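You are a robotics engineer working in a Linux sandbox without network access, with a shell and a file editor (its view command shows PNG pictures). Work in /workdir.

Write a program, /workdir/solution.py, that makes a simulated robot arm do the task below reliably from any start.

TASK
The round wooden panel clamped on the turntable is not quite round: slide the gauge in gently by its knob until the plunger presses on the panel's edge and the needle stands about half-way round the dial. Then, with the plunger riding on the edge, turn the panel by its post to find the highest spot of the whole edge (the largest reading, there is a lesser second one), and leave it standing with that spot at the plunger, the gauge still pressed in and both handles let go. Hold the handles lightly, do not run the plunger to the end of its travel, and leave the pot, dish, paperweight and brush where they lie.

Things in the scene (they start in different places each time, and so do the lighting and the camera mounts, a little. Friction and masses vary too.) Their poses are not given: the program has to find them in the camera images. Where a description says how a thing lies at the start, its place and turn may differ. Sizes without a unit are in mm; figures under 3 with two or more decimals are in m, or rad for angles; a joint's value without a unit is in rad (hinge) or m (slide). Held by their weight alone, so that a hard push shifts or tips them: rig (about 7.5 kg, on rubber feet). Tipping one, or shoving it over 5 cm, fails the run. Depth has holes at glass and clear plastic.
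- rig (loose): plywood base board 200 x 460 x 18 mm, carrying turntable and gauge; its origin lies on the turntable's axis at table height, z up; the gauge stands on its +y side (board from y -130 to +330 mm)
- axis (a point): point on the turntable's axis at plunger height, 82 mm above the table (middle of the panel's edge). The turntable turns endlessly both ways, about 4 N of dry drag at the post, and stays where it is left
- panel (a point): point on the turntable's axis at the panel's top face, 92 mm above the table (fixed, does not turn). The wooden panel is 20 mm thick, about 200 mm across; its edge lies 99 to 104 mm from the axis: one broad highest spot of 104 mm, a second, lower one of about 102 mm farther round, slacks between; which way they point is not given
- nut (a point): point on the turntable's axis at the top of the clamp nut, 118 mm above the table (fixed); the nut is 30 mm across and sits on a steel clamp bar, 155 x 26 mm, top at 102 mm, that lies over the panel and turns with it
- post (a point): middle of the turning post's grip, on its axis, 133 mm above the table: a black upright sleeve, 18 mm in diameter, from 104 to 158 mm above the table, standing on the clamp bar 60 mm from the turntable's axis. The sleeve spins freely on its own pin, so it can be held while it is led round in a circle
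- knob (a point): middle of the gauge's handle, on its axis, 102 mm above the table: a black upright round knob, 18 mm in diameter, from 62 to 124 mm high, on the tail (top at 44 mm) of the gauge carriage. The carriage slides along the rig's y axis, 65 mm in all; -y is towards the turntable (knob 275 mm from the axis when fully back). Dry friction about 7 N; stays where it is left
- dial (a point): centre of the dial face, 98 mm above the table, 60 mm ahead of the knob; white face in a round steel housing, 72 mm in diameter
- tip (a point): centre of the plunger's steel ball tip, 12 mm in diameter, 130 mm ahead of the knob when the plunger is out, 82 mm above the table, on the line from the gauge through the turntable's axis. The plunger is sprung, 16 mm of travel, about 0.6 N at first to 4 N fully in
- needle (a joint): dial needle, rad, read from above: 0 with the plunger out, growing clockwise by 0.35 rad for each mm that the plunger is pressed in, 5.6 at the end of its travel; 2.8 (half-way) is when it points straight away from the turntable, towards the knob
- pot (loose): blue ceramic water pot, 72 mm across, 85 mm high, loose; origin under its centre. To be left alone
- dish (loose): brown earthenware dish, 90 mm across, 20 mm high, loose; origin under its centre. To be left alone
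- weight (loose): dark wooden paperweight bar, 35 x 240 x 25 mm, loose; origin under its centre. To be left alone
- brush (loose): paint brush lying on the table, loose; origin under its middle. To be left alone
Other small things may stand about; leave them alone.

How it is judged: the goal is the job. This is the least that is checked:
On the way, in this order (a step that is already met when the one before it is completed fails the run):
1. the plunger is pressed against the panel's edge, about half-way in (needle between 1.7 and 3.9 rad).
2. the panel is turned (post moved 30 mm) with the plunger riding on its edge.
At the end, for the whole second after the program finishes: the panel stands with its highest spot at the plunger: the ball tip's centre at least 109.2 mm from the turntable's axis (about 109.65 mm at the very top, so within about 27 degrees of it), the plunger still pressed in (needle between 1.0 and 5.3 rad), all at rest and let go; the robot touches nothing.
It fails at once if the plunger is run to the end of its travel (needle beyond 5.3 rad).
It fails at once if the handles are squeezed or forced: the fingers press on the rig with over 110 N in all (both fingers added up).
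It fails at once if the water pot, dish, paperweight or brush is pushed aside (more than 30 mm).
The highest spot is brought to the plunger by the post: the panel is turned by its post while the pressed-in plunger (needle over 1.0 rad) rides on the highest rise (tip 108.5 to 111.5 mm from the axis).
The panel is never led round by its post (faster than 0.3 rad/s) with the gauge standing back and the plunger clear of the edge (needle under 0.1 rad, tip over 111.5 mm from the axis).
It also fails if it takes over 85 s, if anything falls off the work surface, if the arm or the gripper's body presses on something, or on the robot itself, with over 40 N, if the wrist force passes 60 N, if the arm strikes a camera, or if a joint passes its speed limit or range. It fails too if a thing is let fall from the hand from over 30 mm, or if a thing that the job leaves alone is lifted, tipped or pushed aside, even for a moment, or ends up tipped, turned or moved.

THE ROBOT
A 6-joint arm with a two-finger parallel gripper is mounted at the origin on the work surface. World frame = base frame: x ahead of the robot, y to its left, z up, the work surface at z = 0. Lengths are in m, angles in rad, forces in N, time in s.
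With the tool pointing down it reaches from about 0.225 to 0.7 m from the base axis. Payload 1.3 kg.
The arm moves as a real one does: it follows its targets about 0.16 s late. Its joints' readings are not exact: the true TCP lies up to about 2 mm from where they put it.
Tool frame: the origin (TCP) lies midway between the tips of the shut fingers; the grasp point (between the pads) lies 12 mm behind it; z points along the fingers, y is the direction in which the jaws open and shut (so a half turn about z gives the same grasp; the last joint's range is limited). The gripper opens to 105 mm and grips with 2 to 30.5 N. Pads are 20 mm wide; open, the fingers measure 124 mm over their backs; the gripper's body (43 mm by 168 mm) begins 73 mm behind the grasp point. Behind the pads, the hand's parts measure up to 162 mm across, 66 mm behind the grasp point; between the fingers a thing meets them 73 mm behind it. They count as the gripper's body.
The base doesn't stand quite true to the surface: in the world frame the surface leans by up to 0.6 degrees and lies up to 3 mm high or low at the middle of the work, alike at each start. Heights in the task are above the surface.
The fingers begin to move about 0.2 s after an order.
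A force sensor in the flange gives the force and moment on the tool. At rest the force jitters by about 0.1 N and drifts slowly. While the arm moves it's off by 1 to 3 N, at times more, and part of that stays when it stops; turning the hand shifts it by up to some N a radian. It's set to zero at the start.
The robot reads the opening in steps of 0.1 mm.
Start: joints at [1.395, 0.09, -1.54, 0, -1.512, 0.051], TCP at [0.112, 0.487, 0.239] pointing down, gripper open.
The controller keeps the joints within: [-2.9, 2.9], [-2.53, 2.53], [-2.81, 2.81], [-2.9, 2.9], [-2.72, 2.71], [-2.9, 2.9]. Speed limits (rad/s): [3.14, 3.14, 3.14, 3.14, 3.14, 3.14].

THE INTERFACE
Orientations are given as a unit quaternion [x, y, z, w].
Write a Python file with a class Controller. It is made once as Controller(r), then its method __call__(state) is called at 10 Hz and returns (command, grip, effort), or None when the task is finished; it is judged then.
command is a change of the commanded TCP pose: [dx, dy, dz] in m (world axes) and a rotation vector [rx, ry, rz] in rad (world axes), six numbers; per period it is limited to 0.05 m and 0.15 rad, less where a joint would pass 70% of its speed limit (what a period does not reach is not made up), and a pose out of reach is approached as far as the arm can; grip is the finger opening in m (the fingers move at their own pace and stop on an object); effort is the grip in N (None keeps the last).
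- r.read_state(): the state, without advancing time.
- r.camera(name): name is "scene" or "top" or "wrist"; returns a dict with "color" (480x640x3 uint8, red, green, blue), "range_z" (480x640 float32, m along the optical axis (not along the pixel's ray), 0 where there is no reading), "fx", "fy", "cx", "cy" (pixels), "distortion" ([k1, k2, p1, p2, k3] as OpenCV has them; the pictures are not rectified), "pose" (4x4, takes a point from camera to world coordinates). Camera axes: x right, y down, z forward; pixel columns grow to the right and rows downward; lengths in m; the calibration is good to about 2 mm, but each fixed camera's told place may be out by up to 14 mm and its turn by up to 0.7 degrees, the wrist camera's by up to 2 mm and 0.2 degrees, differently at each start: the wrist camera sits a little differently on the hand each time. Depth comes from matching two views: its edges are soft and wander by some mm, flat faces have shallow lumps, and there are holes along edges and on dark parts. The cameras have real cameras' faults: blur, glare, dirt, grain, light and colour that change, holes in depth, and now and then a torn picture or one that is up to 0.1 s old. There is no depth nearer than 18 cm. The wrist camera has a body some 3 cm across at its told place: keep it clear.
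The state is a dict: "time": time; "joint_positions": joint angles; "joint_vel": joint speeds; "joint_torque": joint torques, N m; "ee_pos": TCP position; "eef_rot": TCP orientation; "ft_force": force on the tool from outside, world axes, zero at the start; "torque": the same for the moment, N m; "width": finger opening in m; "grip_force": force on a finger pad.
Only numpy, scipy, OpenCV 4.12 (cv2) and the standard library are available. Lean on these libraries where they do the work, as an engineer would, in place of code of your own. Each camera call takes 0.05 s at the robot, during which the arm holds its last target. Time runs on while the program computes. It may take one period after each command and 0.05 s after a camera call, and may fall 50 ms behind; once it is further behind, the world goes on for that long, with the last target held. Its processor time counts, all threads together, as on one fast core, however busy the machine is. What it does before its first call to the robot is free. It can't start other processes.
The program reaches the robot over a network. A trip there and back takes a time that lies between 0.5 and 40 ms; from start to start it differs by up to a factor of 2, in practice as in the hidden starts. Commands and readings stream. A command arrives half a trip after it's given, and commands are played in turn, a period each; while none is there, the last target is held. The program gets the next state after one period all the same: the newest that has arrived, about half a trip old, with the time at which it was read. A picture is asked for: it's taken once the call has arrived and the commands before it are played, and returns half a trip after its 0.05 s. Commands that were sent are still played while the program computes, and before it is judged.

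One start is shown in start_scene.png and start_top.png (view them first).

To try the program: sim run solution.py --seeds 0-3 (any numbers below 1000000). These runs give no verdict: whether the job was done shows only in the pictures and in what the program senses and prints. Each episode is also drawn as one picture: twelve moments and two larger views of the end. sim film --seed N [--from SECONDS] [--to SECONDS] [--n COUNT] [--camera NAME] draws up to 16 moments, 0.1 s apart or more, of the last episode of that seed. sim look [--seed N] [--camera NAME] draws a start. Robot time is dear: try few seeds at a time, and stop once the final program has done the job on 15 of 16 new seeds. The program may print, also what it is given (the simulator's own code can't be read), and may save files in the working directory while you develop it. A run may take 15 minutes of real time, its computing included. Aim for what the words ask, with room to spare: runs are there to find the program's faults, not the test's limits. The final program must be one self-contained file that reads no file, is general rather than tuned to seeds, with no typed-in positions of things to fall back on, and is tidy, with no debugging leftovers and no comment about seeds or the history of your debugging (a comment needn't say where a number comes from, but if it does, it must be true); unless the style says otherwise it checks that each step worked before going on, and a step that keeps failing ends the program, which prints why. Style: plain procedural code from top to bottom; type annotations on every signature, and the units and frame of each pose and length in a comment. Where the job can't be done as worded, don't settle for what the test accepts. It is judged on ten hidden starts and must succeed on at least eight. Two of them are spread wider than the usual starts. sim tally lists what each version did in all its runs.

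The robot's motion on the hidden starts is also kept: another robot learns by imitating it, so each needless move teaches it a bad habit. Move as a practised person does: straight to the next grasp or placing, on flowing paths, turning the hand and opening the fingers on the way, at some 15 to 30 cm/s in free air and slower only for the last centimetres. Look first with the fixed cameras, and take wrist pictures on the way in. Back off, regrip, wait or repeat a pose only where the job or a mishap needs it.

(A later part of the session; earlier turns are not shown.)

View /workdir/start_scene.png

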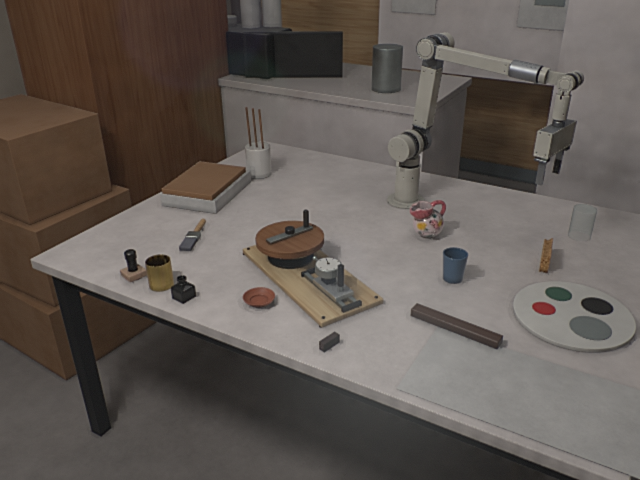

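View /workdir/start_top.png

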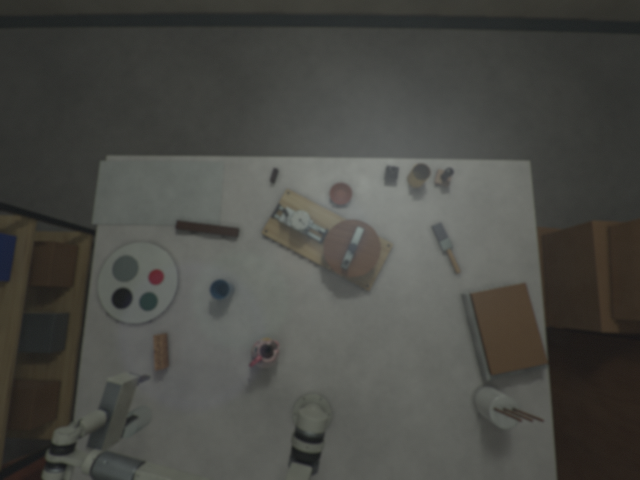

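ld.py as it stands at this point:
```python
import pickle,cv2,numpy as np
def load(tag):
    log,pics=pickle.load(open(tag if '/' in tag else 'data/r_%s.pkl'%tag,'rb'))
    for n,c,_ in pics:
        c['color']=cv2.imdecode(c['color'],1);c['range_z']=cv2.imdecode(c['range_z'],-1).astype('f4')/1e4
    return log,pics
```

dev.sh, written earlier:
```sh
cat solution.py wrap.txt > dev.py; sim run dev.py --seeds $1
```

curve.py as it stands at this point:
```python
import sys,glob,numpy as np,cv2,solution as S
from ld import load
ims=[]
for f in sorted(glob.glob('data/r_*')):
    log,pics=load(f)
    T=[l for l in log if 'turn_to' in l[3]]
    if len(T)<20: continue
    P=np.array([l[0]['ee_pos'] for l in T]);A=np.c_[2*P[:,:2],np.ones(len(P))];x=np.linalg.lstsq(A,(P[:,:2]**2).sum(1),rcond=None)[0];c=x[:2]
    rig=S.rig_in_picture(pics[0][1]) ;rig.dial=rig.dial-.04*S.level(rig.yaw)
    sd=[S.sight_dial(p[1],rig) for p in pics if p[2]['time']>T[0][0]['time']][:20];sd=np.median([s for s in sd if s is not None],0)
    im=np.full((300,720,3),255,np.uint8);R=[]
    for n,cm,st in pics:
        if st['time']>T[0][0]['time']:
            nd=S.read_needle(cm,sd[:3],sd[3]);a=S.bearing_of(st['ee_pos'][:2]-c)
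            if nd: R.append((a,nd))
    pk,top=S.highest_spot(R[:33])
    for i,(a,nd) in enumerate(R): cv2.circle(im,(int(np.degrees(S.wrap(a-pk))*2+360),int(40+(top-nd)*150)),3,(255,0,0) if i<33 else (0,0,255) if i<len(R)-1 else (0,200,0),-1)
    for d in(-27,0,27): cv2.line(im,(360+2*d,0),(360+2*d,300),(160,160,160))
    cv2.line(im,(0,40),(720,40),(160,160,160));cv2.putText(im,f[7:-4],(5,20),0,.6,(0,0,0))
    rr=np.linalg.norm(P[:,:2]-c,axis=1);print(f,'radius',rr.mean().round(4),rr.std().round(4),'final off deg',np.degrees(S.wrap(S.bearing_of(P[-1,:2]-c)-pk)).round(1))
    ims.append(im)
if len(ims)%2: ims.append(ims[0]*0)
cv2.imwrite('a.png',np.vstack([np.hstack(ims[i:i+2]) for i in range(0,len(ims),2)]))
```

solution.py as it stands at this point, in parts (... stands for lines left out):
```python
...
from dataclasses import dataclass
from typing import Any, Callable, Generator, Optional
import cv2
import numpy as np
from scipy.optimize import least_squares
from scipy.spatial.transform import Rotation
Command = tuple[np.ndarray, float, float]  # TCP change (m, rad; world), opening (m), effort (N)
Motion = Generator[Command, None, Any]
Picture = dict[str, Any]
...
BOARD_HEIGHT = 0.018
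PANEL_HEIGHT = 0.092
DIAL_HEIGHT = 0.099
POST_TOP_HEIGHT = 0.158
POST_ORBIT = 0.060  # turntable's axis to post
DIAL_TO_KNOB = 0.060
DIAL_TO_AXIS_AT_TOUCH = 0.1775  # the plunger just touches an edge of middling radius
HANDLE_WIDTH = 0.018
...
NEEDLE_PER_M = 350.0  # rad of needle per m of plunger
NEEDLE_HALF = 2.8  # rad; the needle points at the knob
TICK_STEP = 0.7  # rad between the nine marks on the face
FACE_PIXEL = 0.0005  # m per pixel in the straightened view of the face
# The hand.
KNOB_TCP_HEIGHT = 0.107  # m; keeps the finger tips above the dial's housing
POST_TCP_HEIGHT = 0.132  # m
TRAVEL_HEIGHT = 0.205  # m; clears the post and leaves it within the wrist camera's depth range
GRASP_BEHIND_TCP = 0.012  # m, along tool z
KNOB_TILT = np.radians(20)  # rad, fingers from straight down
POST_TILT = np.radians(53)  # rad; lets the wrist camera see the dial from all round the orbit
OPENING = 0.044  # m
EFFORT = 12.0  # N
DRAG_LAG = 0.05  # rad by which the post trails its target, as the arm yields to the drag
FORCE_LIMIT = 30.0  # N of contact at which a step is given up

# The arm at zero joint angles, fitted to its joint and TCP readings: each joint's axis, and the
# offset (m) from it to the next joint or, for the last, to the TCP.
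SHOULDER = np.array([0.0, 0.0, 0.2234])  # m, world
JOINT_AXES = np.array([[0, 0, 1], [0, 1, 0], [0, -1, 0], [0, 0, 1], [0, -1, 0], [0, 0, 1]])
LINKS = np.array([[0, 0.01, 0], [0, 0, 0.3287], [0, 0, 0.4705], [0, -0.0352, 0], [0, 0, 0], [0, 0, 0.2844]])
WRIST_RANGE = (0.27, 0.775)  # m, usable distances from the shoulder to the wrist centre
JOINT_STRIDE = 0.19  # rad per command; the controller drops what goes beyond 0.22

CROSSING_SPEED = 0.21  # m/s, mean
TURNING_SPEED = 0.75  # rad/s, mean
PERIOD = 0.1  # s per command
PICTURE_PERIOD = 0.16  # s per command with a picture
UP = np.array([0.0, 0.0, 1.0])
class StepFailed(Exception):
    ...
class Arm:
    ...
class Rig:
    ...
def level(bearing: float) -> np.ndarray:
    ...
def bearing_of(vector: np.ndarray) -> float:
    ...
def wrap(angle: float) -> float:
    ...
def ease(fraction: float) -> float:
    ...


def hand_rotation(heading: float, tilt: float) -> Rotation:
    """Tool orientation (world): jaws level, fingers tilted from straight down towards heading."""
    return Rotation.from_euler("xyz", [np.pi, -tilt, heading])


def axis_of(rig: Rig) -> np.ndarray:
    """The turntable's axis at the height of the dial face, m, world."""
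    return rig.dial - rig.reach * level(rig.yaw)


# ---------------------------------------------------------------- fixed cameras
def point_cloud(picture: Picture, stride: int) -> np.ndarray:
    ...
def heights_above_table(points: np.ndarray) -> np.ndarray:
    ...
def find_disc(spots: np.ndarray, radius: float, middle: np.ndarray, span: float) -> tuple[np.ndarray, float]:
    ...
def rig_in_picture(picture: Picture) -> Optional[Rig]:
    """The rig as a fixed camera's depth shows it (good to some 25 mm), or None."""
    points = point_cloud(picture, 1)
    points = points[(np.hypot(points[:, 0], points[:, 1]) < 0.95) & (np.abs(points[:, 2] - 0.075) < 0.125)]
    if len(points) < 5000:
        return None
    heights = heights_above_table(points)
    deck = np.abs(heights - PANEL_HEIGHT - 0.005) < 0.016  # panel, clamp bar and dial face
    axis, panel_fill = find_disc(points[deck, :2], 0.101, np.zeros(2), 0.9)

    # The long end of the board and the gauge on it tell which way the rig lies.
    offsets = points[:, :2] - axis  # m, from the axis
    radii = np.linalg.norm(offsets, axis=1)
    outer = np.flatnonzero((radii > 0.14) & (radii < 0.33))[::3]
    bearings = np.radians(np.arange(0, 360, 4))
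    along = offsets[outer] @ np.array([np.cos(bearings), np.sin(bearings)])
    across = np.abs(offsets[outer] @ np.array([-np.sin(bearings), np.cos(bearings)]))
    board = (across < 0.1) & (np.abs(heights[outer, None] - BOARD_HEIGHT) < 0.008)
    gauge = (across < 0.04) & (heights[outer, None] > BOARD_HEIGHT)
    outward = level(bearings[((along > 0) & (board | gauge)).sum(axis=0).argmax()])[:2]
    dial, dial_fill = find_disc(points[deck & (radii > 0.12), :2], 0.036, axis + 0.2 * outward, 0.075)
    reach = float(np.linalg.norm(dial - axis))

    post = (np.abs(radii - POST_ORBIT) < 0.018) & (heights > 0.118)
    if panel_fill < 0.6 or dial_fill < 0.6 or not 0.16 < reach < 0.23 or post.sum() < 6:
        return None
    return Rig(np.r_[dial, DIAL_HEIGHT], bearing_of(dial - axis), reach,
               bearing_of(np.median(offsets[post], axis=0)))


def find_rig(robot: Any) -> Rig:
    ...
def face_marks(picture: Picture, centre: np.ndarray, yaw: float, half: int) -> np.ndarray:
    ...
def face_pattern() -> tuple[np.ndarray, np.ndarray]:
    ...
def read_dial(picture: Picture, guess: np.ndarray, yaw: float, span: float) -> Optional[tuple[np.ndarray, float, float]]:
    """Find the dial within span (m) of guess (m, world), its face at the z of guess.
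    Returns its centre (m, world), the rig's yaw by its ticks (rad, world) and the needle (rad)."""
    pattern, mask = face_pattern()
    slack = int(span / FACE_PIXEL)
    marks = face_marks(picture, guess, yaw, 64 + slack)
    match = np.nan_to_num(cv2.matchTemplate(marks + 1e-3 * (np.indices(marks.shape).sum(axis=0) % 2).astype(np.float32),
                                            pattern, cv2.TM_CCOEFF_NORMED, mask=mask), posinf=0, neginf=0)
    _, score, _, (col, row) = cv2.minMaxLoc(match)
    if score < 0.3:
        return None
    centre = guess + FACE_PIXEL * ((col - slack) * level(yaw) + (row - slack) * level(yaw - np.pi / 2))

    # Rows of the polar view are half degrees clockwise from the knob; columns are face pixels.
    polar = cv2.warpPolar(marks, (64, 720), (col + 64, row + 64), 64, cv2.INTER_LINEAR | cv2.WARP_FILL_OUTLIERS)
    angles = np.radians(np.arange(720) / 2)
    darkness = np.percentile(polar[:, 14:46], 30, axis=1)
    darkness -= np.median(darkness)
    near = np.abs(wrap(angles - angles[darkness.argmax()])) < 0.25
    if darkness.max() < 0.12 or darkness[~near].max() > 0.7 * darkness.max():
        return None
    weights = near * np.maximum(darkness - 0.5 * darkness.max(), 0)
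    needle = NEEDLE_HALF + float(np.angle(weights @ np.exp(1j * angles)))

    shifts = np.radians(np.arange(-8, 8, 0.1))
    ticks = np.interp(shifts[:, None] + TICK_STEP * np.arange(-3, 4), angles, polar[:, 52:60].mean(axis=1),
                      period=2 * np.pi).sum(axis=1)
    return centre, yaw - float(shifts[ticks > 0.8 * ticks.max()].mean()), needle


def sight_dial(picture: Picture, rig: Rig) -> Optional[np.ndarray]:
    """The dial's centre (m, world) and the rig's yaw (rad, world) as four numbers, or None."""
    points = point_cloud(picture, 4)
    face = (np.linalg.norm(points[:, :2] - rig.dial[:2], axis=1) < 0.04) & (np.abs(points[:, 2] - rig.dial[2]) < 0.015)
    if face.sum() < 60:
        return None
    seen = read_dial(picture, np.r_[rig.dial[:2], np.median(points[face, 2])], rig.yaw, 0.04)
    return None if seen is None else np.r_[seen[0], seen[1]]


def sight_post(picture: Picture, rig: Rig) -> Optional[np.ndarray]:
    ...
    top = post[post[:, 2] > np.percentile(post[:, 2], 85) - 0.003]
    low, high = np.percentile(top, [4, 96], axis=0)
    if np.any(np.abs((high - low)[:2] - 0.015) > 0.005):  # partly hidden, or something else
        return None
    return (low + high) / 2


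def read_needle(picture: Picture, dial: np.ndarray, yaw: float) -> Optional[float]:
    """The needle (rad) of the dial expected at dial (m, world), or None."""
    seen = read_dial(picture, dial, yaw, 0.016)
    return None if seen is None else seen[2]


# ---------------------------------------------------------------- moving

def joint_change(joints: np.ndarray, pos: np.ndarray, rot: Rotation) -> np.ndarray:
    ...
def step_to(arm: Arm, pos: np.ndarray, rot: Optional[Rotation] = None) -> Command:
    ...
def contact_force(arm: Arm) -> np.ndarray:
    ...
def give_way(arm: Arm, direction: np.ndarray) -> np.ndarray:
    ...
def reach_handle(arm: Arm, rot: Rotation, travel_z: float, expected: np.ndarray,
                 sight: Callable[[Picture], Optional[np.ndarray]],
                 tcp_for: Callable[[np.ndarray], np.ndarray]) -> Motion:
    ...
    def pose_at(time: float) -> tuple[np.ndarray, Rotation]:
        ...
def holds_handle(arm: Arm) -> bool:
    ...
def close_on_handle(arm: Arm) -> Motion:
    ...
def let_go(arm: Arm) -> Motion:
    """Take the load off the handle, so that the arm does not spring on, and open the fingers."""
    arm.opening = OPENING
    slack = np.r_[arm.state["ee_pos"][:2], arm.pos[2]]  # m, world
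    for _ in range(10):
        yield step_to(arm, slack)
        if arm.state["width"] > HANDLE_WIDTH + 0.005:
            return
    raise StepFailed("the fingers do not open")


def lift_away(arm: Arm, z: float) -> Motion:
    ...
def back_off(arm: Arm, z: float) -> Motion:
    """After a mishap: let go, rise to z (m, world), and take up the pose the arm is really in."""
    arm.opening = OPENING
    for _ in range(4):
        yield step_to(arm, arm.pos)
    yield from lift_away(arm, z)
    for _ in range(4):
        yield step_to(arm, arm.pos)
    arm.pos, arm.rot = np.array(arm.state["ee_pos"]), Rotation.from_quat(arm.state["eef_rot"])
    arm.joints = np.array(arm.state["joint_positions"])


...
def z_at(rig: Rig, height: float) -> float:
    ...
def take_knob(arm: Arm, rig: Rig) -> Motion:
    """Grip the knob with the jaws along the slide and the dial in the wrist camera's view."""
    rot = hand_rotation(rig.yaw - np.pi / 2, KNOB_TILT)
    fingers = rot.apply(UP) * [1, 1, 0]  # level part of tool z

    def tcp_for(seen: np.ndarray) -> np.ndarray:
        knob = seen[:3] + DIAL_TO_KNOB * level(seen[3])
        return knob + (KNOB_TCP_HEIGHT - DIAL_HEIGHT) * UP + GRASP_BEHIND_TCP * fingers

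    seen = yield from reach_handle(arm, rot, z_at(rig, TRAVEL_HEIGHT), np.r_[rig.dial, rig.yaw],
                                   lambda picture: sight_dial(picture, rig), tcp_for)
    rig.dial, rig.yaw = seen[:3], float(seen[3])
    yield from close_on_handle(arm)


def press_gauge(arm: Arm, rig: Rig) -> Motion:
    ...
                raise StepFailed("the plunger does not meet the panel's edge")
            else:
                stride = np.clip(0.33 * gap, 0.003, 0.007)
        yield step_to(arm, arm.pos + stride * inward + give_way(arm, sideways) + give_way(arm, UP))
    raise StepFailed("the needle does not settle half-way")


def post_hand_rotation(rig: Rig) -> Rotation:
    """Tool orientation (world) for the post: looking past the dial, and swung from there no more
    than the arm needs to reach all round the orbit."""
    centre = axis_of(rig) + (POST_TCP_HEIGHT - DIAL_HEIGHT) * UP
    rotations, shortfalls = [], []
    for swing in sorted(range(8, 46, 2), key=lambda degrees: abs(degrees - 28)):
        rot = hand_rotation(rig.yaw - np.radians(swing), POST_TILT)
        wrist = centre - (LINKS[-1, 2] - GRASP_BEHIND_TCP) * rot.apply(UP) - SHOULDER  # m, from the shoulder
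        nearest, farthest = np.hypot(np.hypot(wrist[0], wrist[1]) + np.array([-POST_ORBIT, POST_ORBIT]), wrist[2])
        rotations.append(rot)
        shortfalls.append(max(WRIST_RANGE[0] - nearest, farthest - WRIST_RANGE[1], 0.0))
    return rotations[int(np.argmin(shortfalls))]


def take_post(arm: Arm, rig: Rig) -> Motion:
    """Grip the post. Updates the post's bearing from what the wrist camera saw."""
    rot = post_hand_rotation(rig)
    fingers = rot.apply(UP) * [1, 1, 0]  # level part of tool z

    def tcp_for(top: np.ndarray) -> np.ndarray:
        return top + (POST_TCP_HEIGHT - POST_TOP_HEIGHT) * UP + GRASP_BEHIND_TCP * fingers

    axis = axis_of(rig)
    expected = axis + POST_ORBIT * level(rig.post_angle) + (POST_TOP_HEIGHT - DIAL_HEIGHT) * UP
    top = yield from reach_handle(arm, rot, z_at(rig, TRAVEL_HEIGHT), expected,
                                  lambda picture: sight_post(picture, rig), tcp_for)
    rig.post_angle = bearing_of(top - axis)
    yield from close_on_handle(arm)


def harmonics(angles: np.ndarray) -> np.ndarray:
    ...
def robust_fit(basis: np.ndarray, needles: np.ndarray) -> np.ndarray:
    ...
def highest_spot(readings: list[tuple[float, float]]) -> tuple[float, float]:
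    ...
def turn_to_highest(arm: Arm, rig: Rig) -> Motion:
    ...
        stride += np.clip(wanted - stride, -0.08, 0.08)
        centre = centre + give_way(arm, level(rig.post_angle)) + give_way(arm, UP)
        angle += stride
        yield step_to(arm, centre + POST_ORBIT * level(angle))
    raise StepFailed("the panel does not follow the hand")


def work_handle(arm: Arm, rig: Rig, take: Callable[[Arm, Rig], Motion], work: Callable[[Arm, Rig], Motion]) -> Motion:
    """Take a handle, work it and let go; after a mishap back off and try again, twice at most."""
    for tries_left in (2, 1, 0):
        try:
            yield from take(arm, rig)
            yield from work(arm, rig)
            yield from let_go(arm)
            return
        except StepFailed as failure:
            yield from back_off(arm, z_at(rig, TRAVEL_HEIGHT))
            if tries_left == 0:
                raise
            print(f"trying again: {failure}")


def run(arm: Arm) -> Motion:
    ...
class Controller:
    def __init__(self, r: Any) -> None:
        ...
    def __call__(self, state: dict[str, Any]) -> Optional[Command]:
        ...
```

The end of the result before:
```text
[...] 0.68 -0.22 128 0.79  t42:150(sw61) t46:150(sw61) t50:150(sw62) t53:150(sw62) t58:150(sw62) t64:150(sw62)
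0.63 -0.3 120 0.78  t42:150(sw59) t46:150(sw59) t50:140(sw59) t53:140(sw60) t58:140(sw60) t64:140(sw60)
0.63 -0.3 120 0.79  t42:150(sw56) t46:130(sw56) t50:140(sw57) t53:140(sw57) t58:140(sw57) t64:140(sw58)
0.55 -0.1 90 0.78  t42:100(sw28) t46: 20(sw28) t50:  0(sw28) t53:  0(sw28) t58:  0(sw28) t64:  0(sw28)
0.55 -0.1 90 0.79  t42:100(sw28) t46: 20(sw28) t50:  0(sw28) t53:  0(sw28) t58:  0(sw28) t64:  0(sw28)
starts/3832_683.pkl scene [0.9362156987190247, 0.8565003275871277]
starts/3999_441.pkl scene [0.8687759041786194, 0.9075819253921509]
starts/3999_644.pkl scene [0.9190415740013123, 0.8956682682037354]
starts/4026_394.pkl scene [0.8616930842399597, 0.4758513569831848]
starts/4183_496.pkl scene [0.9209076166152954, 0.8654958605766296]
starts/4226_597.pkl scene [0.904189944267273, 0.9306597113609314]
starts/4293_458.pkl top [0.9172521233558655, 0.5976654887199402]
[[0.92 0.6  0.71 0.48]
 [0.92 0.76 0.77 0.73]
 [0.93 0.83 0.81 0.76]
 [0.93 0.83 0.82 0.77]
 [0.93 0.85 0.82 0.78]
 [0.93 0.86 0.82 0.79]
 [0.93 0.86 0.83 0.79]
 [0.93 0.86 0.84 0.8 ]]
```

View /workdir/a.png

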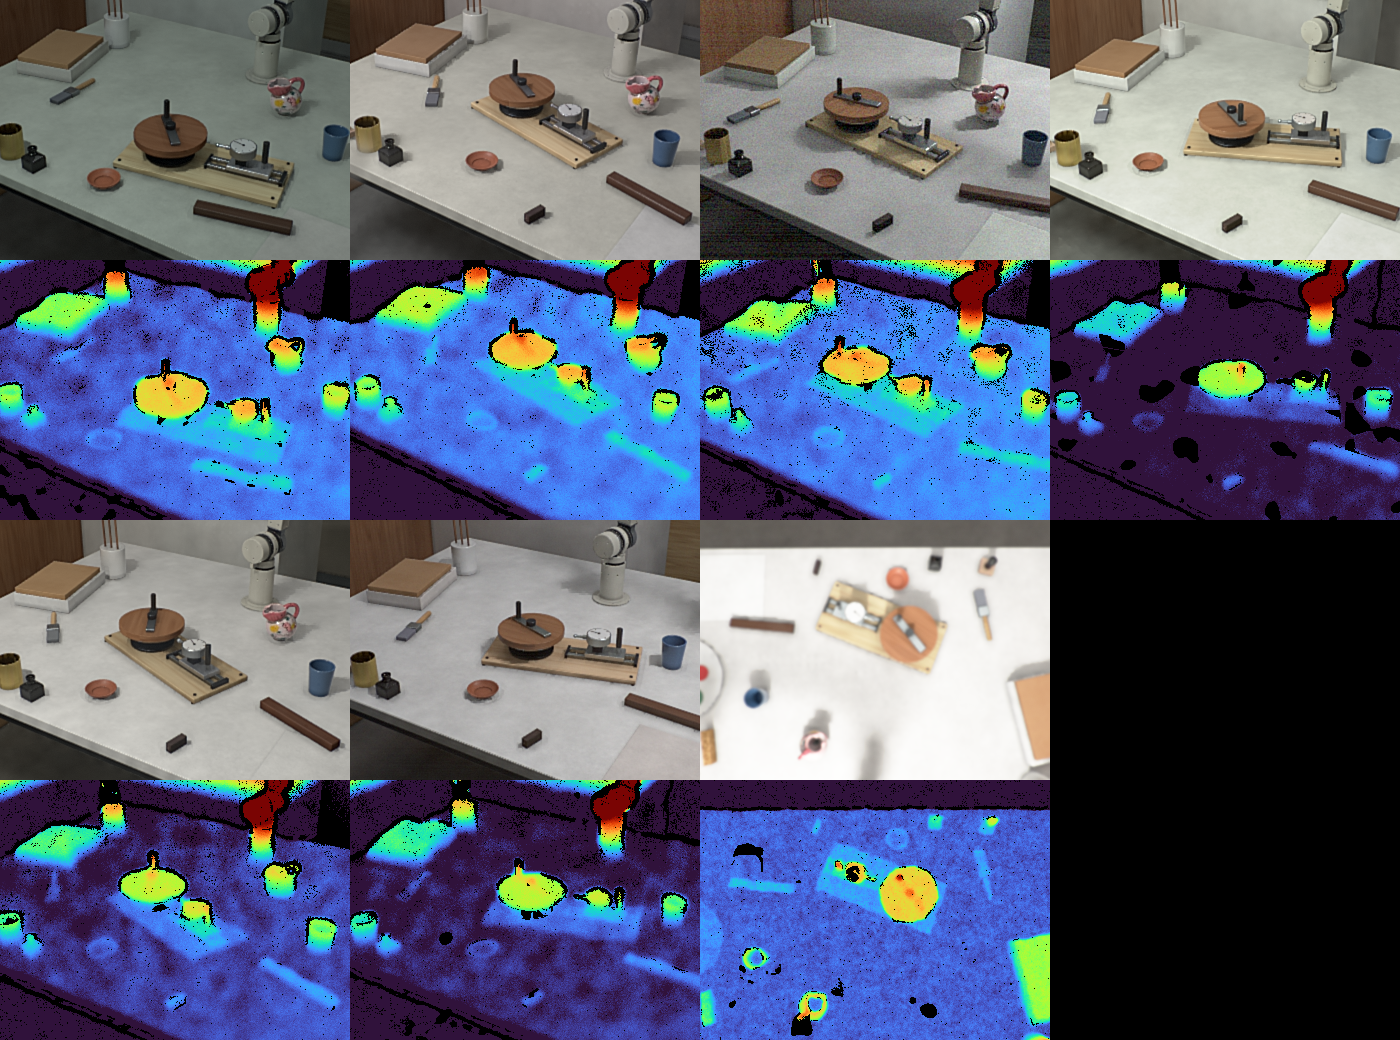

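```bash
cd /workdir; cat > gap.py <<'E'
import numpy as np
from scipy.optimize import least_squares
rng=np.random.default_rng(0)
# measured shape: degrees from the top, rad below the top
A=[-180,-155,-135,-115,-100,-85,-70,-55,-40,-25,-12,0,12,25,37,49,60,70,82,97,110,125,140,160,180]
V=[-.65,-.6,-.65,-.76,-.9,-1.1,-.85,-.55,-.3,-.11,-.025,0,-.03,-.13,-.3,-.52,-.73,-.95,-1.23,-1.56,-1.42,-1.2,-1.0,-.78,-.65]
f=lambda a:np.interp(np.degrees(a),A,V,period=360)
def H(a,n):p=np.outer(a,np.arange(1,n+1));return np.c_[np.ones(len(a)),np.cos(p),np.sin(p)]
g=np.radians(np.arange(-180,180))
for n,lam,pw in((3,0,2),(6,.01,2),(6,.03,2),(6,.003,3),(8,.01,2),(6,.1,1)):
    s=''
    for gap in(0,50,80,110,140):
        E=[];D=[]
        for _ in range(120):
            sg=rng.choice([-1,1]);a=rng.uniform(0,6.3)+np.r_[0,0,.03,.15,.3+.2*np.arange(29)];y=f(sg*(a-.11*(rng.random(33)<.1)))+rng.normal(0,.012,33)
            if rng.random()<.5:y[rng.integers(33)]+=rng.normal(0,1)
            c=rng.uniform(0,6.3);k=np.abs((a-c+np.pi)%(2*np.pi)-np.pi)>np.radians(gap/2);a,y=a[k],y[k]
            o=np.r_[0,np.arange(1,n+1),np.arange(1,n+1)];B=np.r_[H(a,n),np.diag(lam*o**pw)];t=np.r_[y,np.zeros(2*n+1)]
            x=least_squares(lambda w:B@w-t,np.linalg.lstsq(B,t,rcond=None)[0],jac=lambda _:B.copy(),loss='soft_l1',f_scale=.04).x
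            cv=H(g,n)@x;E.append(abs(np.degrees(g[cv.argmax()])));D.append(cv.max())
        s+=' | %3d: p90 %3.0f bad %2d top+%.2f'%(gap,np.percentile(E,90),np.sum(np.array(E)>20),np.percentile(D,95))
    print(n,lam,pw,s)
E
python3 gap.py
```

```text
3 0 2  |   0: p90   4 bad  0 top+0.07 |  50: p90   5 bad  0 top+0.20 |  80: p90  13 bad  2 top+0.42 | 110: p90  37 bad 21 top+0.94 | 140: p90 169 bad 50 top+1.66
6 0.01 2  |   0: p90   4 bad  0 top+0.02 |  50: p90   7 bad  3 top+0.06 |  80: p90  24 bad 16 top+0.48 | 110: p90  30 bad 19 top+0.76 | 140: p90  72 bad 36 top+0.83
6 0.03 2  |   0: p90   5 bad  0 top+0.03 |  50: p90   6 bad  1 top+0.04 |  80: p90   6 bad  1 top+0.09 | 110: p90   8 bad  3 top+0.06 | 140: p90  23 bad 16 top+0.20
6 0.003 3  |   0: p90   4 bad  0 top+0.02 |  50: p90   5 bad  2 top+0.03 |  80: p90  15 bad  8 top+0.51 | 110: p90  33 bad 19 top+0.74 | 140: p90  71 bad 32 top+2.27
8 0.01 2  |   0: p90   8 bad  0 top+0.02 |  50: p90  15 bad  8 top+0.14 |  80: p90  18 bad  9 top+0.33 | 110: p90  24 bad 18 top+0.44 | 140: p90  37 bad 22 top+0.49
6 0.1 1  |   0: p90   4 bad  0 top+0.03 |  50: p90   7 bad  2 top+0.08 |  80: p90  15 bad  8 top+0.03 | 110: p90  11 bad  5 top+0.03 | 140: p90  39 bad 19 top+0.15
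```

```bash
cd /workdir; python3 - <<'E'
s=open('solution.py').read()
def rep(a,b):
    global s
    assert s.count(a)==1,a
    s=s.replace(a,b)
a=s.index('def post_hand_rotation'); b=s.index('def work_handle')
s=s[:a]+'''def post_hand_rotation(rig: Rig, bearing: float) -> Rotation:
    """Tool orientation (world) for holding the post at a bearing (rad, world): the dial in view,
    unless the arm would be too stretched or too folded and the hand has to swing round the post."""
    post = axis_of(rig) + POST_ORBIT * level(bearing) + (POST_TCP_HEIGHT - DIAL_HEIGHT) * UP
    swings = np.radians(np.arange(0, 70, 0.2))
    headings = rig.yaw - swings
    fingers = np.sin(POST_TILT) * np.c_[np.cos(headings), np.sin(headings), 0 * headings] - np.cos(POST_TILT) * UP
    stretch = np.linalg.norm(post - (LINKS[-1, 2] - GRASP_BEHIND_TCP) * fingers - SHOULDER, axis=1)  # m
    excess = np.maximum(WRIST_RANGE[0] - stretch, stretch - WRIST_RANGE[1])  # m, negative within range
    cost = (swings - POST_SWING) ** 2 + 0.016 * np.exp(excess / 0.006)
    return hand_rotation(headings[cost.argmin()], POST_TILT)


def take_post(arm: Arm, rig: Rig) -> Motion:
    """Grip the post. Updates the post's bearing from what the wrist camera saw."""
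    rot = post_hand_rotation(rig, rig.post_angle)

    def tcp_for(top: np.ndarray) -> np.ndarray:
        return top + (POST_TCP_HEIGHT - POST_TOP_HEIGHT) * UP + handle_to_tcp(rot)

    axis = axis_of(rig)
    expected = axis + POST_ORBIT * level(rig.post_angle) + (POST_TOP_HEIGHT - DIAL_HEIGHT) * UP
    top = yield from reach_handle(arm, rot, z_at(rig, TRAVEL_HEIGHT), expected,
                                  lambda picture: sight_post(picture, rig), tcp_for)
    rig.post_angle = bearing_of(top - axis)
    yield from close_on_handle(arm)


def harmonics(angles: np.ndarray) -> np.ndarray:
    """A constant, six cosines and six sines, one row per angle (rad)."""
    phases = np.outer(angles, np.arange(1, 7))
    return np.c_[np.ones(len(angles)), np.cos(phases), np.sin(phases)]


def highest_spot(readings: list[tuple[float, float]]) -> tuple[float, float]:
    """From (post bearing, needle) pairs over a whole turn, the post bearing (rad, world) with the
    largest reading, and that reading (rad)."""
    angles, needles = np.array(readings).reshape(-1, 2).T
    ordered = np.sort(angles % (2 * np.pi))
    gap = np.diff(ordered, append=ordered[0] + 2 * np.pi).max() if len(ordered) else 2 * np.pi  # rad
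    if gap > np.radians(135):
        raise StepFailed("the needle could not be read along much of the edge")

    # A robust fit that also shuns curvature, so that it passes over stray and missing readings.
    basis = np.r_[harmonics(angles), np.diag(0.04 * np.r_[0, 1:7, 1:7] ** 2)]
    wanted = np.r_[needles, np.zeros(basis.shape[1])]
    fit = least_squares(lambda weights: basis @ weights - wanted, np.linalg.lstsq(basis, wanted, rcond=None)[0],
                        jac=lambda _: basis.copy(), loss="soft_l1", f_scale=0.04)
    grid = np.radians(np.arange(360))
    curve = harmonics(grid) @ fit.x
    if np.ptp(curve) < 0.7:
        raise StepFailed("the needle hardly moved while the panel turned")
    print(f"{len(angles)} readings round the edge, at most {np.degrees(gap):.0f} degrees apart: "
          f"{curve.min():.2f} to {curve.max():.2f} rad")
    return float(grid[curve.argmax()]), float(curve.max())


def turn_to_highest(arm: Arm, rig: Rig) -> Motion:
    """Lead the post once round while reading the needle, then the short way to the largest reading."""
    angle = first = rig.post_angle  # commanded bearing of the post, rad, world
    centre = arm.pos - handle_to_tcp(arm.rot) - POST_ORBIT * level(angle)  # of the orbit, m, world
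    readings, target, largest = [], np.inf, 0.0
    stride, checks = 0.0, []  # rad in the last command; needle readings at the target, rad
    for _ in range(90):
        needle = read_needle(arm.robot.camera("wrist"), rig)
        state = arm.robot.read_state()
        post = state["ee_pos"] - handle_to_tcp(Rotation.from_quat(state["eef_rot"]))
        rig.post_angle = angle + wrap(bearing_of(post - centre) - angle)
        if not holds_handle(arm):
            raise StepFailed("the post slipped from the fingers")
        if target == np.inf:
            if needle is not None:
                readings.append((rig.post_angle, needle))
            if rig.post_angle > first + 2 * np.pi - 0.4:
                peak, largest = highest_spot(readings)
                onward = wrap(peak - angle - 0.3) + 0.3  # rad; going on is a little easier than reversing
                target = angle + onward + (DRAG_LAG if onward > -0.1 else -DRAG_LAG)
        elif abs(target - angle) < 0.002 and abs(stride) < 0.05:
            checks.append(needle)
            if needle is not None and needle > largest - 0.1:
                print(f"highest spot at the plunger, needle at {needle:.2f} rad")
                return
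            if checks == [None] * 3:
                print("highest spot at the plunger by the readings to either side; the dial is out of view here")
                return
            if len(checks) > 5:
                raise StepFailed("the largest reading did not come back")

        left = target - angle  # rad
        wanted = np.sign(left) * min(0.2, abs(left), 0.28 * np.sqrt(abs(left)))
        stride += np.clip(wanted - stride, -0.08, 0.08)
        angle += stride
        centre = centre + give_way(arm, level(rig.post_angle)) + give_way(arm, UP)
        rot = post_hand_rotation(rig, angle)
        yield step_to(arm, centre + POST_ORBIT * level(angle) + handle_to_tcp(rot), rot)
    raise StepFailed("the panel does not follow the hand")


'''+s[b:]
rep('''def axis_of(''','''def handle_to_tcp(rot: Rotation) -> np.ndarray:
    """Level offset (m, world) from a gripped upright handle to the TCP, for a tool orientation (world)."""
    return GRASP_BEHIND_TCP * rot.apply(UP) * [1, 1, 0]


def axis_of(''')
rep('''    fingers = rot.apply(UP) * [1, 1, 0]  # level part of tool z
''','')
rep("UP + GRASP_BEHIND_TCP * fingers","UP + handle_to_tcp(rot)")
rep("(0.27, 0.775)","(0.25, 0.787)")
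rep('''OPENING = 0.044''','''POST_SWING = np.radians(28)  # rad, heading clockwise of the gauge; puts the wrist nearer the base
OPENING = 0.044''')
rep('''def read_needle(picture: Picture, dial: np.ndarray, yaw: float) -> Optional[float]:
    """The needle (rad) of the dial expected at dial (m, world), or None."""
    seen = read_dial(picture, dial, yaw, 0.016)''','''def read_needle(picture: Picture, rig: Rig) -> Optional[float]:
    """The needle (rad) of the standing gauge, or None."""
    seen = read_dial(picture, rig.dial, rig.yaw, 0.016)''')
rep('''    face = (np.linalg.norm(points[:, :2] - rig.dial[:2], axis=1) < 0.04) & (np.abs(points[:, 2] - rig.dial[2]) < 0.015)
    if face.sum() < 60:
        return None
    seen = read_dial(picture, np.r_[rig.dial[:2], np.median(points[face, 2])], rig.yaw, 0.04)
''','''    zs = points[np.linalg.norm(points[:, :2] - rig.dial[:2], axis=1) < 0.075, 2]
    zs = np.r_[zs, zs + DIAL_HEIGHT - BOARD_HEIGHT]  # the board stands in where glare leaves the face no depth
    zs = zs[np.abs(zs - rig.dial[2]) < 0.012]
    if len(zs) < 60:
        return None
    seen = read_dial(picture, np.r_[rig.dial[:2], np.median(zs)], rig.yaw, 0.04)
''')
rep("post = (np.abs(radii - POST_ORBIT) < 0.018) & (heights > 0.118)","post = (radii > 0.04) & (radii < 0.115) & (heights > 0.117)  # depth smears it along the line of sight")
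rep("dial_fill < 0.6","dial_fill < 0.45")
rep("darkness.max() < 0.12","darkness.max() < 0.07")
open('solution.py','w').write(s)
E
cat > t3.py <<'E'
import pickle,glob,numpy as np,solution as S
for f in sorted(glob.glob('starts/*')):
    d=pickle.load(open(f,'rb'));a,b=[S.rig_in_picture(d[n]) for n in('top','scene')]
    print(None if a is None or b is None else (round(np.degrees(S.wrap(a.post_angle-b.post_angle))),round(np.degrees(a.yaw-b.yaw)),round(1e3*(a.reach-b.reach))),end=' ')
E
python3 t3.py
sed -i 's/S.read_needle(cm,sd\[:3\],sd\[3\])/S.read_needle(cm,S.Rig(sd[:3],sd[3],0,0))/' curve.py
python3 - <<'E'
s=open('/workdir/curve.py').read()
s=s.replace("P=np.array([l[0]['ee_pos'] for l in T])","from scipy.spatial.transform import Rotation as RR;post=lambda st:st['ee_pos']-S.handle_to_tcp(RR.from_quat(st['eef_rot']));P=np.array([post(l[0]) for l in T])").replace("st['ee_pos'][:2]-c","post(st)[:2]-c").replace("if nd: R.append((a,nd))","R.append((a,nd or -9))").replace("S.highest_spot(R[:33])","S.highest_spot([r for r in R[:33] if r[1]>0])")
open('/workdir/curve.py','w').write(s)
E
mkdir -p old; mv data/r_* old/; sh dev.sh 9,14,44,32,54,53; python3 curve.py
```

View /workdir/a.png

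```text
None (7, -1, 0) (2, -1, 8) (6, 0, 2) (0, -2, 5) (8, 0, 5) (-2, -1, 5) (-14, 0, 5) (-3, -1, 4) (17, -2, 1) (0, 0, 5) (11, -2, 13) (5, 0, 2) (-2, 4, 1) (-18, -1, 4) (9, 0, 4) (-4, -3, 6) (-1, -5, 7) (-8, 1, -1) (-3, -2, -8) (6, -1, -4) (5, -1, -2) (13, 0, 3) (-2, 0, 1) (6, 0, 2) (6, -1, 5) (-5, 0, 2) (5, 1, 8) (5, -3, 5) (-3, 0, -5) (1, 1, 1) (-14, -2, 6) (7, 0, 0) (4, 0, 1) (-3, 0, 3) (-24, -1, -4) (-7, 1, 2) (3, -2, -3) (13, -2, -1) (-3, 1, 1) (0, 0, -7) (-4, -2, -5) (6, -2, 5) (3, -1, -6) (13, -2, 12) seed 9: ran (19.79 s, 0.52 s of it while the program computed)
  peaks (forces smoothed over 0.04 s; joint_speed as a share of its limit): {'wrist_N': 10.94, 'joint_speed': 0.43}
  printed:
    gauge pressed in, needle at 2.76 rad
    33 readings round the edge, at most 15 degrees apart: 2.04 to 3.55 rad
    highest spot at the plunger, needle at 3.54 rad
    log 4038_558
seed 14: ran (19.35 s, 0.52 s of it while the program computed)
  peaks (forces smoothed over 0.04 s; joint_speed as a share of its limit): {'wrist_N': 14.83, 'joint_speed': 0.47}
  printed:
    gauge pressed in, needle at 2.85 rad
    33 readings round the edge, at most 13 degrees apart: 2.03 to 3.50 rad
    highest spot at the plunger, needle at 3.49 rad
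    log 4184_529
seed 44: ran (20.17 s, 0.49 s of it while the program computed)
  peaks (forces smoothed over 0.04 s; joint_speed as a share of its limit): {'wrist_N': 10.76, 'joint_speed': 0.48}
  printed:
    gauge pressed in, needle at 2.77 rad
    33 readings round the edge, at most 15 degrees apart: 2.87 to 4.44 rad
    highest spot at the plunger, needle at 4.44 rad
    log 4197_655
seed 32: ran (20.13 s, 0.48 s of it while the program computed)
  peaks (forces smoothed over 0.04 s; joint_speed as a share of its limit): {'wrist_N': 15.36, 'joint_speed': 0.63}
  printed:
    gauge pressed in, needle at 2.56 rad
    33 readings round the edge, at most 14 degrees apart: 2.02 to 3.51 rad
    highest spot at the plunger, needle at 3.50 rad
    log 4145_569
seed 54: ran (20.42 s, 0.45 s of it while the program computed)
  peaks (forces smoothed over 0.04 s; joint_speed as a share of its limit): {'wrist_N': 12.93, 'joint_speed': 0.62}
  printed:
    gauge pressed in, needle at 2.76 rad
    33 readings round the edge, at most 15 degrees apart: 2.48 to 3.94 rad
    highest spot at the plunger, needle at 3.91 rad
    log 4293_458
seed 53: ran (18.69 s, 0.53 s of it while the program computed)
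  peaks (forces smoothed over 0.04 s; joint_speed as a share of its limit): {'wrist_N': 15.01, 'joint_speed': 0.54}
  printed:
    gauge pressed in, needle at 2.84 rad
    33 readings round the edge, at most 14 degrees apart: 2.58 to 4.06 rad
    highest spot at the plunger, needle at 4.04 rad
    log 4153_697
seed 9 drawn, picture: /workdir/pics/film_74_9.png
seed 14 drawn, picture: /workdir/pics/film_74_14.png
seed 32 drawn, picture: /workdir/pics/film_74_32.png
seed 44 drawn, picture: /workdir/pics/film_74_44.png
seed 53 drawn, picture: /workdir/pics/film_74_53.png
seed 54 drawn, picture: /workdir/pics/film_74_54.png
6 run
33 readings round the edge, at most 15 degrees apart: 2.06 to 3.54 rad
data/r_4038_558.pkl radius 0.06 0.0001 final off deg -5.2
33 readings round the edge, at most 15 degrees apart: 2.02 to 3.52 rad
data/r_4145_569.pkl radius 0.06 0.0003 final off deg -3.5
33 readings round the edge, at most 14 degrees apart: 2.60 to 4.08 rad
data/r_4153_697.pkl radius 0.0602 0.0002 final off deg 2.7
33 readings round the edge, at most 13 degrees apart: 2.04 to 3.49 rad
data/r_4184_529.pkl radius 0.0601 0.0001 final off deg -10.1
33 readings round the edge, at most 13 degrees apart: 2.87 to 4.43 rad
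data/r_4197_655.pkl radius 0.06 0.0002 final off deg 10.4
33 readings round the edge, at most 14 degrees apart: 2.46 to 3.94 rad
data/r_4293_458.pkl radius 0.06 0.0003 final off deg 10.4
```

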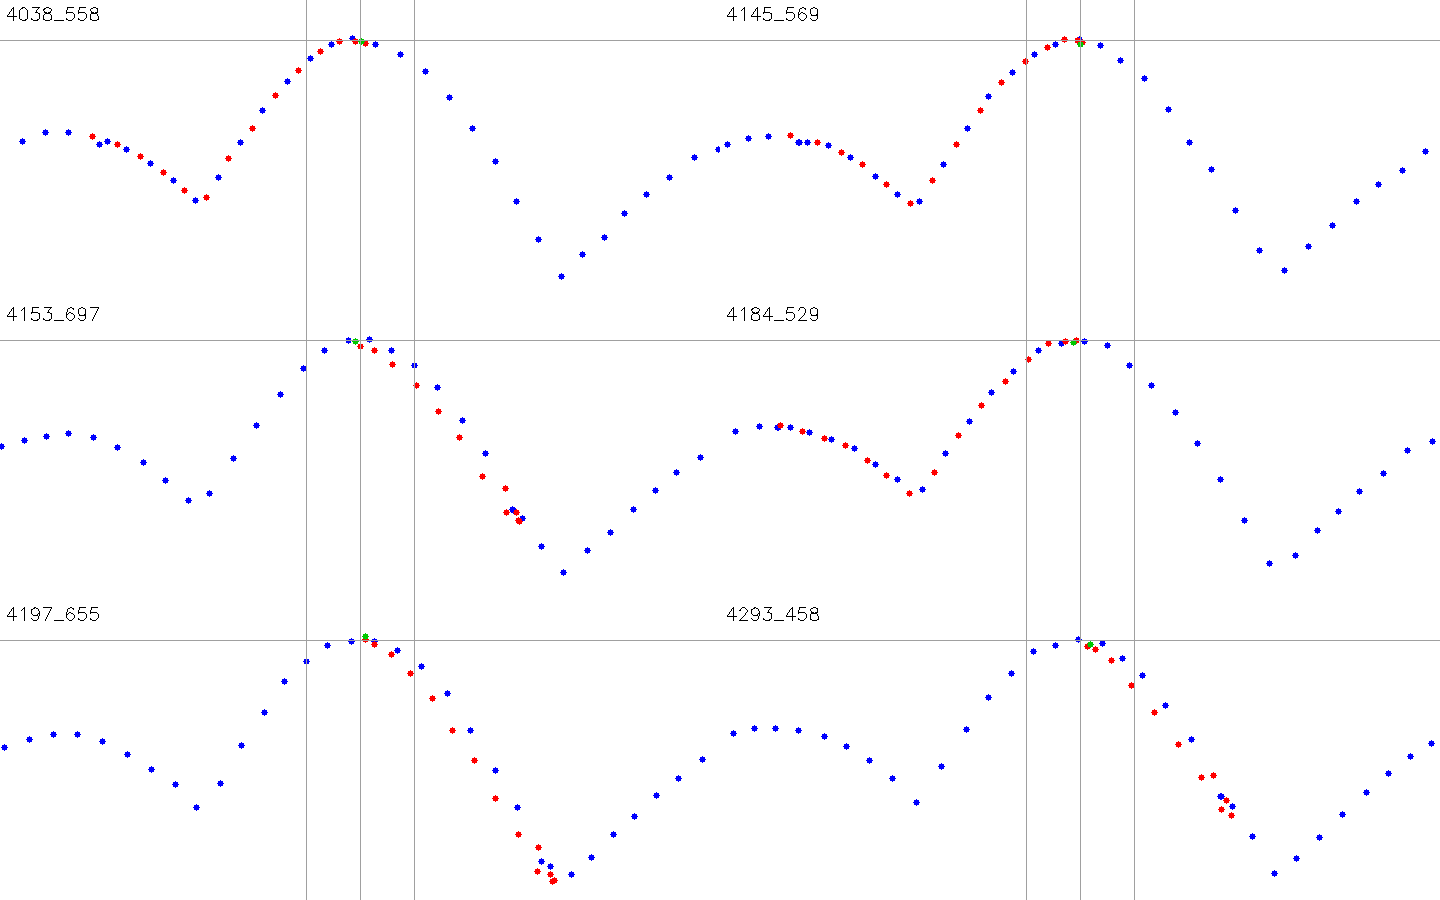

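```bash
cd /workdir; python3 - <<'E'
s=open('solution.py').read()
a='''    arm.opening = OPENING
    for _ in range(4):
        yield step_to(arm, arm.pos)
    yield from lift_away(arm, z)
'''
assert a in s
s=s.replace(a,'''    arm.opening = OPENING
    slack = np.array(arm.state["ee_pos"])  # m, world
    for _ in range(4):
        yield step_to(arm, slack)
    yield from lift_away(arm, z)
''').replace('"""After a mishap: let go,','"""After a mishap: stop pushing, let go,').replace("and take up the pose the arm is really in.","and take up the arm's real pose.")
open('solution.py','w').write(s)
import numpy as np,solution as S
from ld import load
log,pics=load('4197_655')
def sp(st):
    from scipy.spatial.transform import Rotation as R
    fr,t,A,O=np.eye(3),S.SHOULDER,[],[]
    for a,l,q in zip(S.JOINT_AXES,S.LINKS,st['joint_positions']):
        A.append(fr@a);O.append(t);fr=fr@R.from_rotvec(a*q).as_matrix();t=t+fr@l
    return np.linalg.norm(np.cross(A,t-np.array(O)).T@st['joint_vel'])
ev=sorted([(l[0]['time'],sp(l[0]),'') for l in log]+[(p[2]['time'],sp(p[2]),'*') for p in pics[:-1]])
print(' '.join('%.1f:%d%s'%(t,v*1e3,m) for t,v,m in ev))
E
sim film --seed 44 --from 3 --to 19 --n 16
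```

View /workdir/pics/film_74_44.png

```text
0.0:2 0.1:0* 0.2:1 0.3:17 0.4:53 0.5:88 0.6:119 0.7:150 0.8:177 0.9:205 1.0:229 1.1:251 1.2:274 1.3:290 1.4:307 1.5:321 1.6:323 1.7:326 1.8:326 1.9:323 2.0:314 2.1:305 2.2:291 2.3:275 2.4:255 2.5:233 2.6:209 2.7:182 2.8:153 2.9:130* 3.0:68 3.1:67* 3.2:46 3.2:73* 3.3:87 3.4:126* 3.5:112 3.6:158 3.7:138 3.8:113 3.9:90 4.0:60 4.1:27 4.2:7 4.3:2 4.4:2 4.5:1 4.6:0* 4.7:1 4.7:1* 4.8:30 4.9:46* 5.0:36 5.0:46* 5.1:39 5.2:46* 5.3:37 5.4:46* 5.5:33 5.5:36* 5.6:22 5.7:22* 5.8:17 5.9:21* 6.0:14 6.0:20* 6.1:15 6.2:21* 6.3:11 6.3:12* 6.4:3 6.5:2* 6.6:0 6.7:1 6.8:8 6.9:19 7.0:42 7.1:70 7.2:124 7.3:166 7.4:237 7.5:233 7.6:237 7.7:246 7.8:253 7.9:260 8.0:259 8.1:251 8.2:232 8.3:218* 8.4:128 8.4:168* 8.5:90 8.6:105* 8.7:73 8.8:82* 8.9:77 9.0:106 9.1:125 9.2:112 9.3:93 9.4:68 9.5:42 9.6:18 9.7:3 9.8:1 9.9:6 9.9:3* 10.0:3 10.1:5* 10.2:34 10.2:67* 10.3:66 10.4:79* 10.5:65 10.6:84* 10.7:66 10.7:85* 10.8:60 10.9:79* 11.0:66 11.1:82* 11.2:67 11.2:82* 11.3:66 11.4:82* 11.5:67 11.5:80* 11.6:72 11.7:86* 11.8:69 11.9:82* 12.0:72 12.0:92* 12.1:74 12.2:91* 12.3:71 12.4:92* 12.5:66 12.5:92* 12.6:66 12.7:86* 12.8:58 12.8:83* 12.9:63 13.0:85* 13.1:59 13.2:83* 13.3:62 13.3:82* 13.4:59 13.5:70* 13.6:64 13.7:80* 13.8:63 13.8:79* 13.9:75 14.0:93* 14.1:63 14.1:78* 14.2:66 14.3:83* 14.4:81 14.5:93* 14.6:77 14.6:88* 14.7:63 14.8:82* 14.9:68 15.0:89* 15.1:63 15.1:87* 15.2:56 15.3:51* 15.4:38 15.4:31* 15.5:7 15.6:2* 15.7:7 15.8:15* 15.9:53 15.9:81* 16.0:55 16.1:79* 16.2:61 16.3:81* 16.4:58 16.4:78* 16.5:63 16.6:78* 16.7:59 16.7:74* 16.8:64 16.9:74* 17.0:55 17.1:61* 17.2:49 17.2:47* 17.3:25 17.4:15* 17.5:0 17.6:3 17.7:4 17.8:6 17.9:18 18.0:59 18.1:109 18.2:119 18.3:103 18.4:70
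picture: /workdir/pics/part_0_44.png
```

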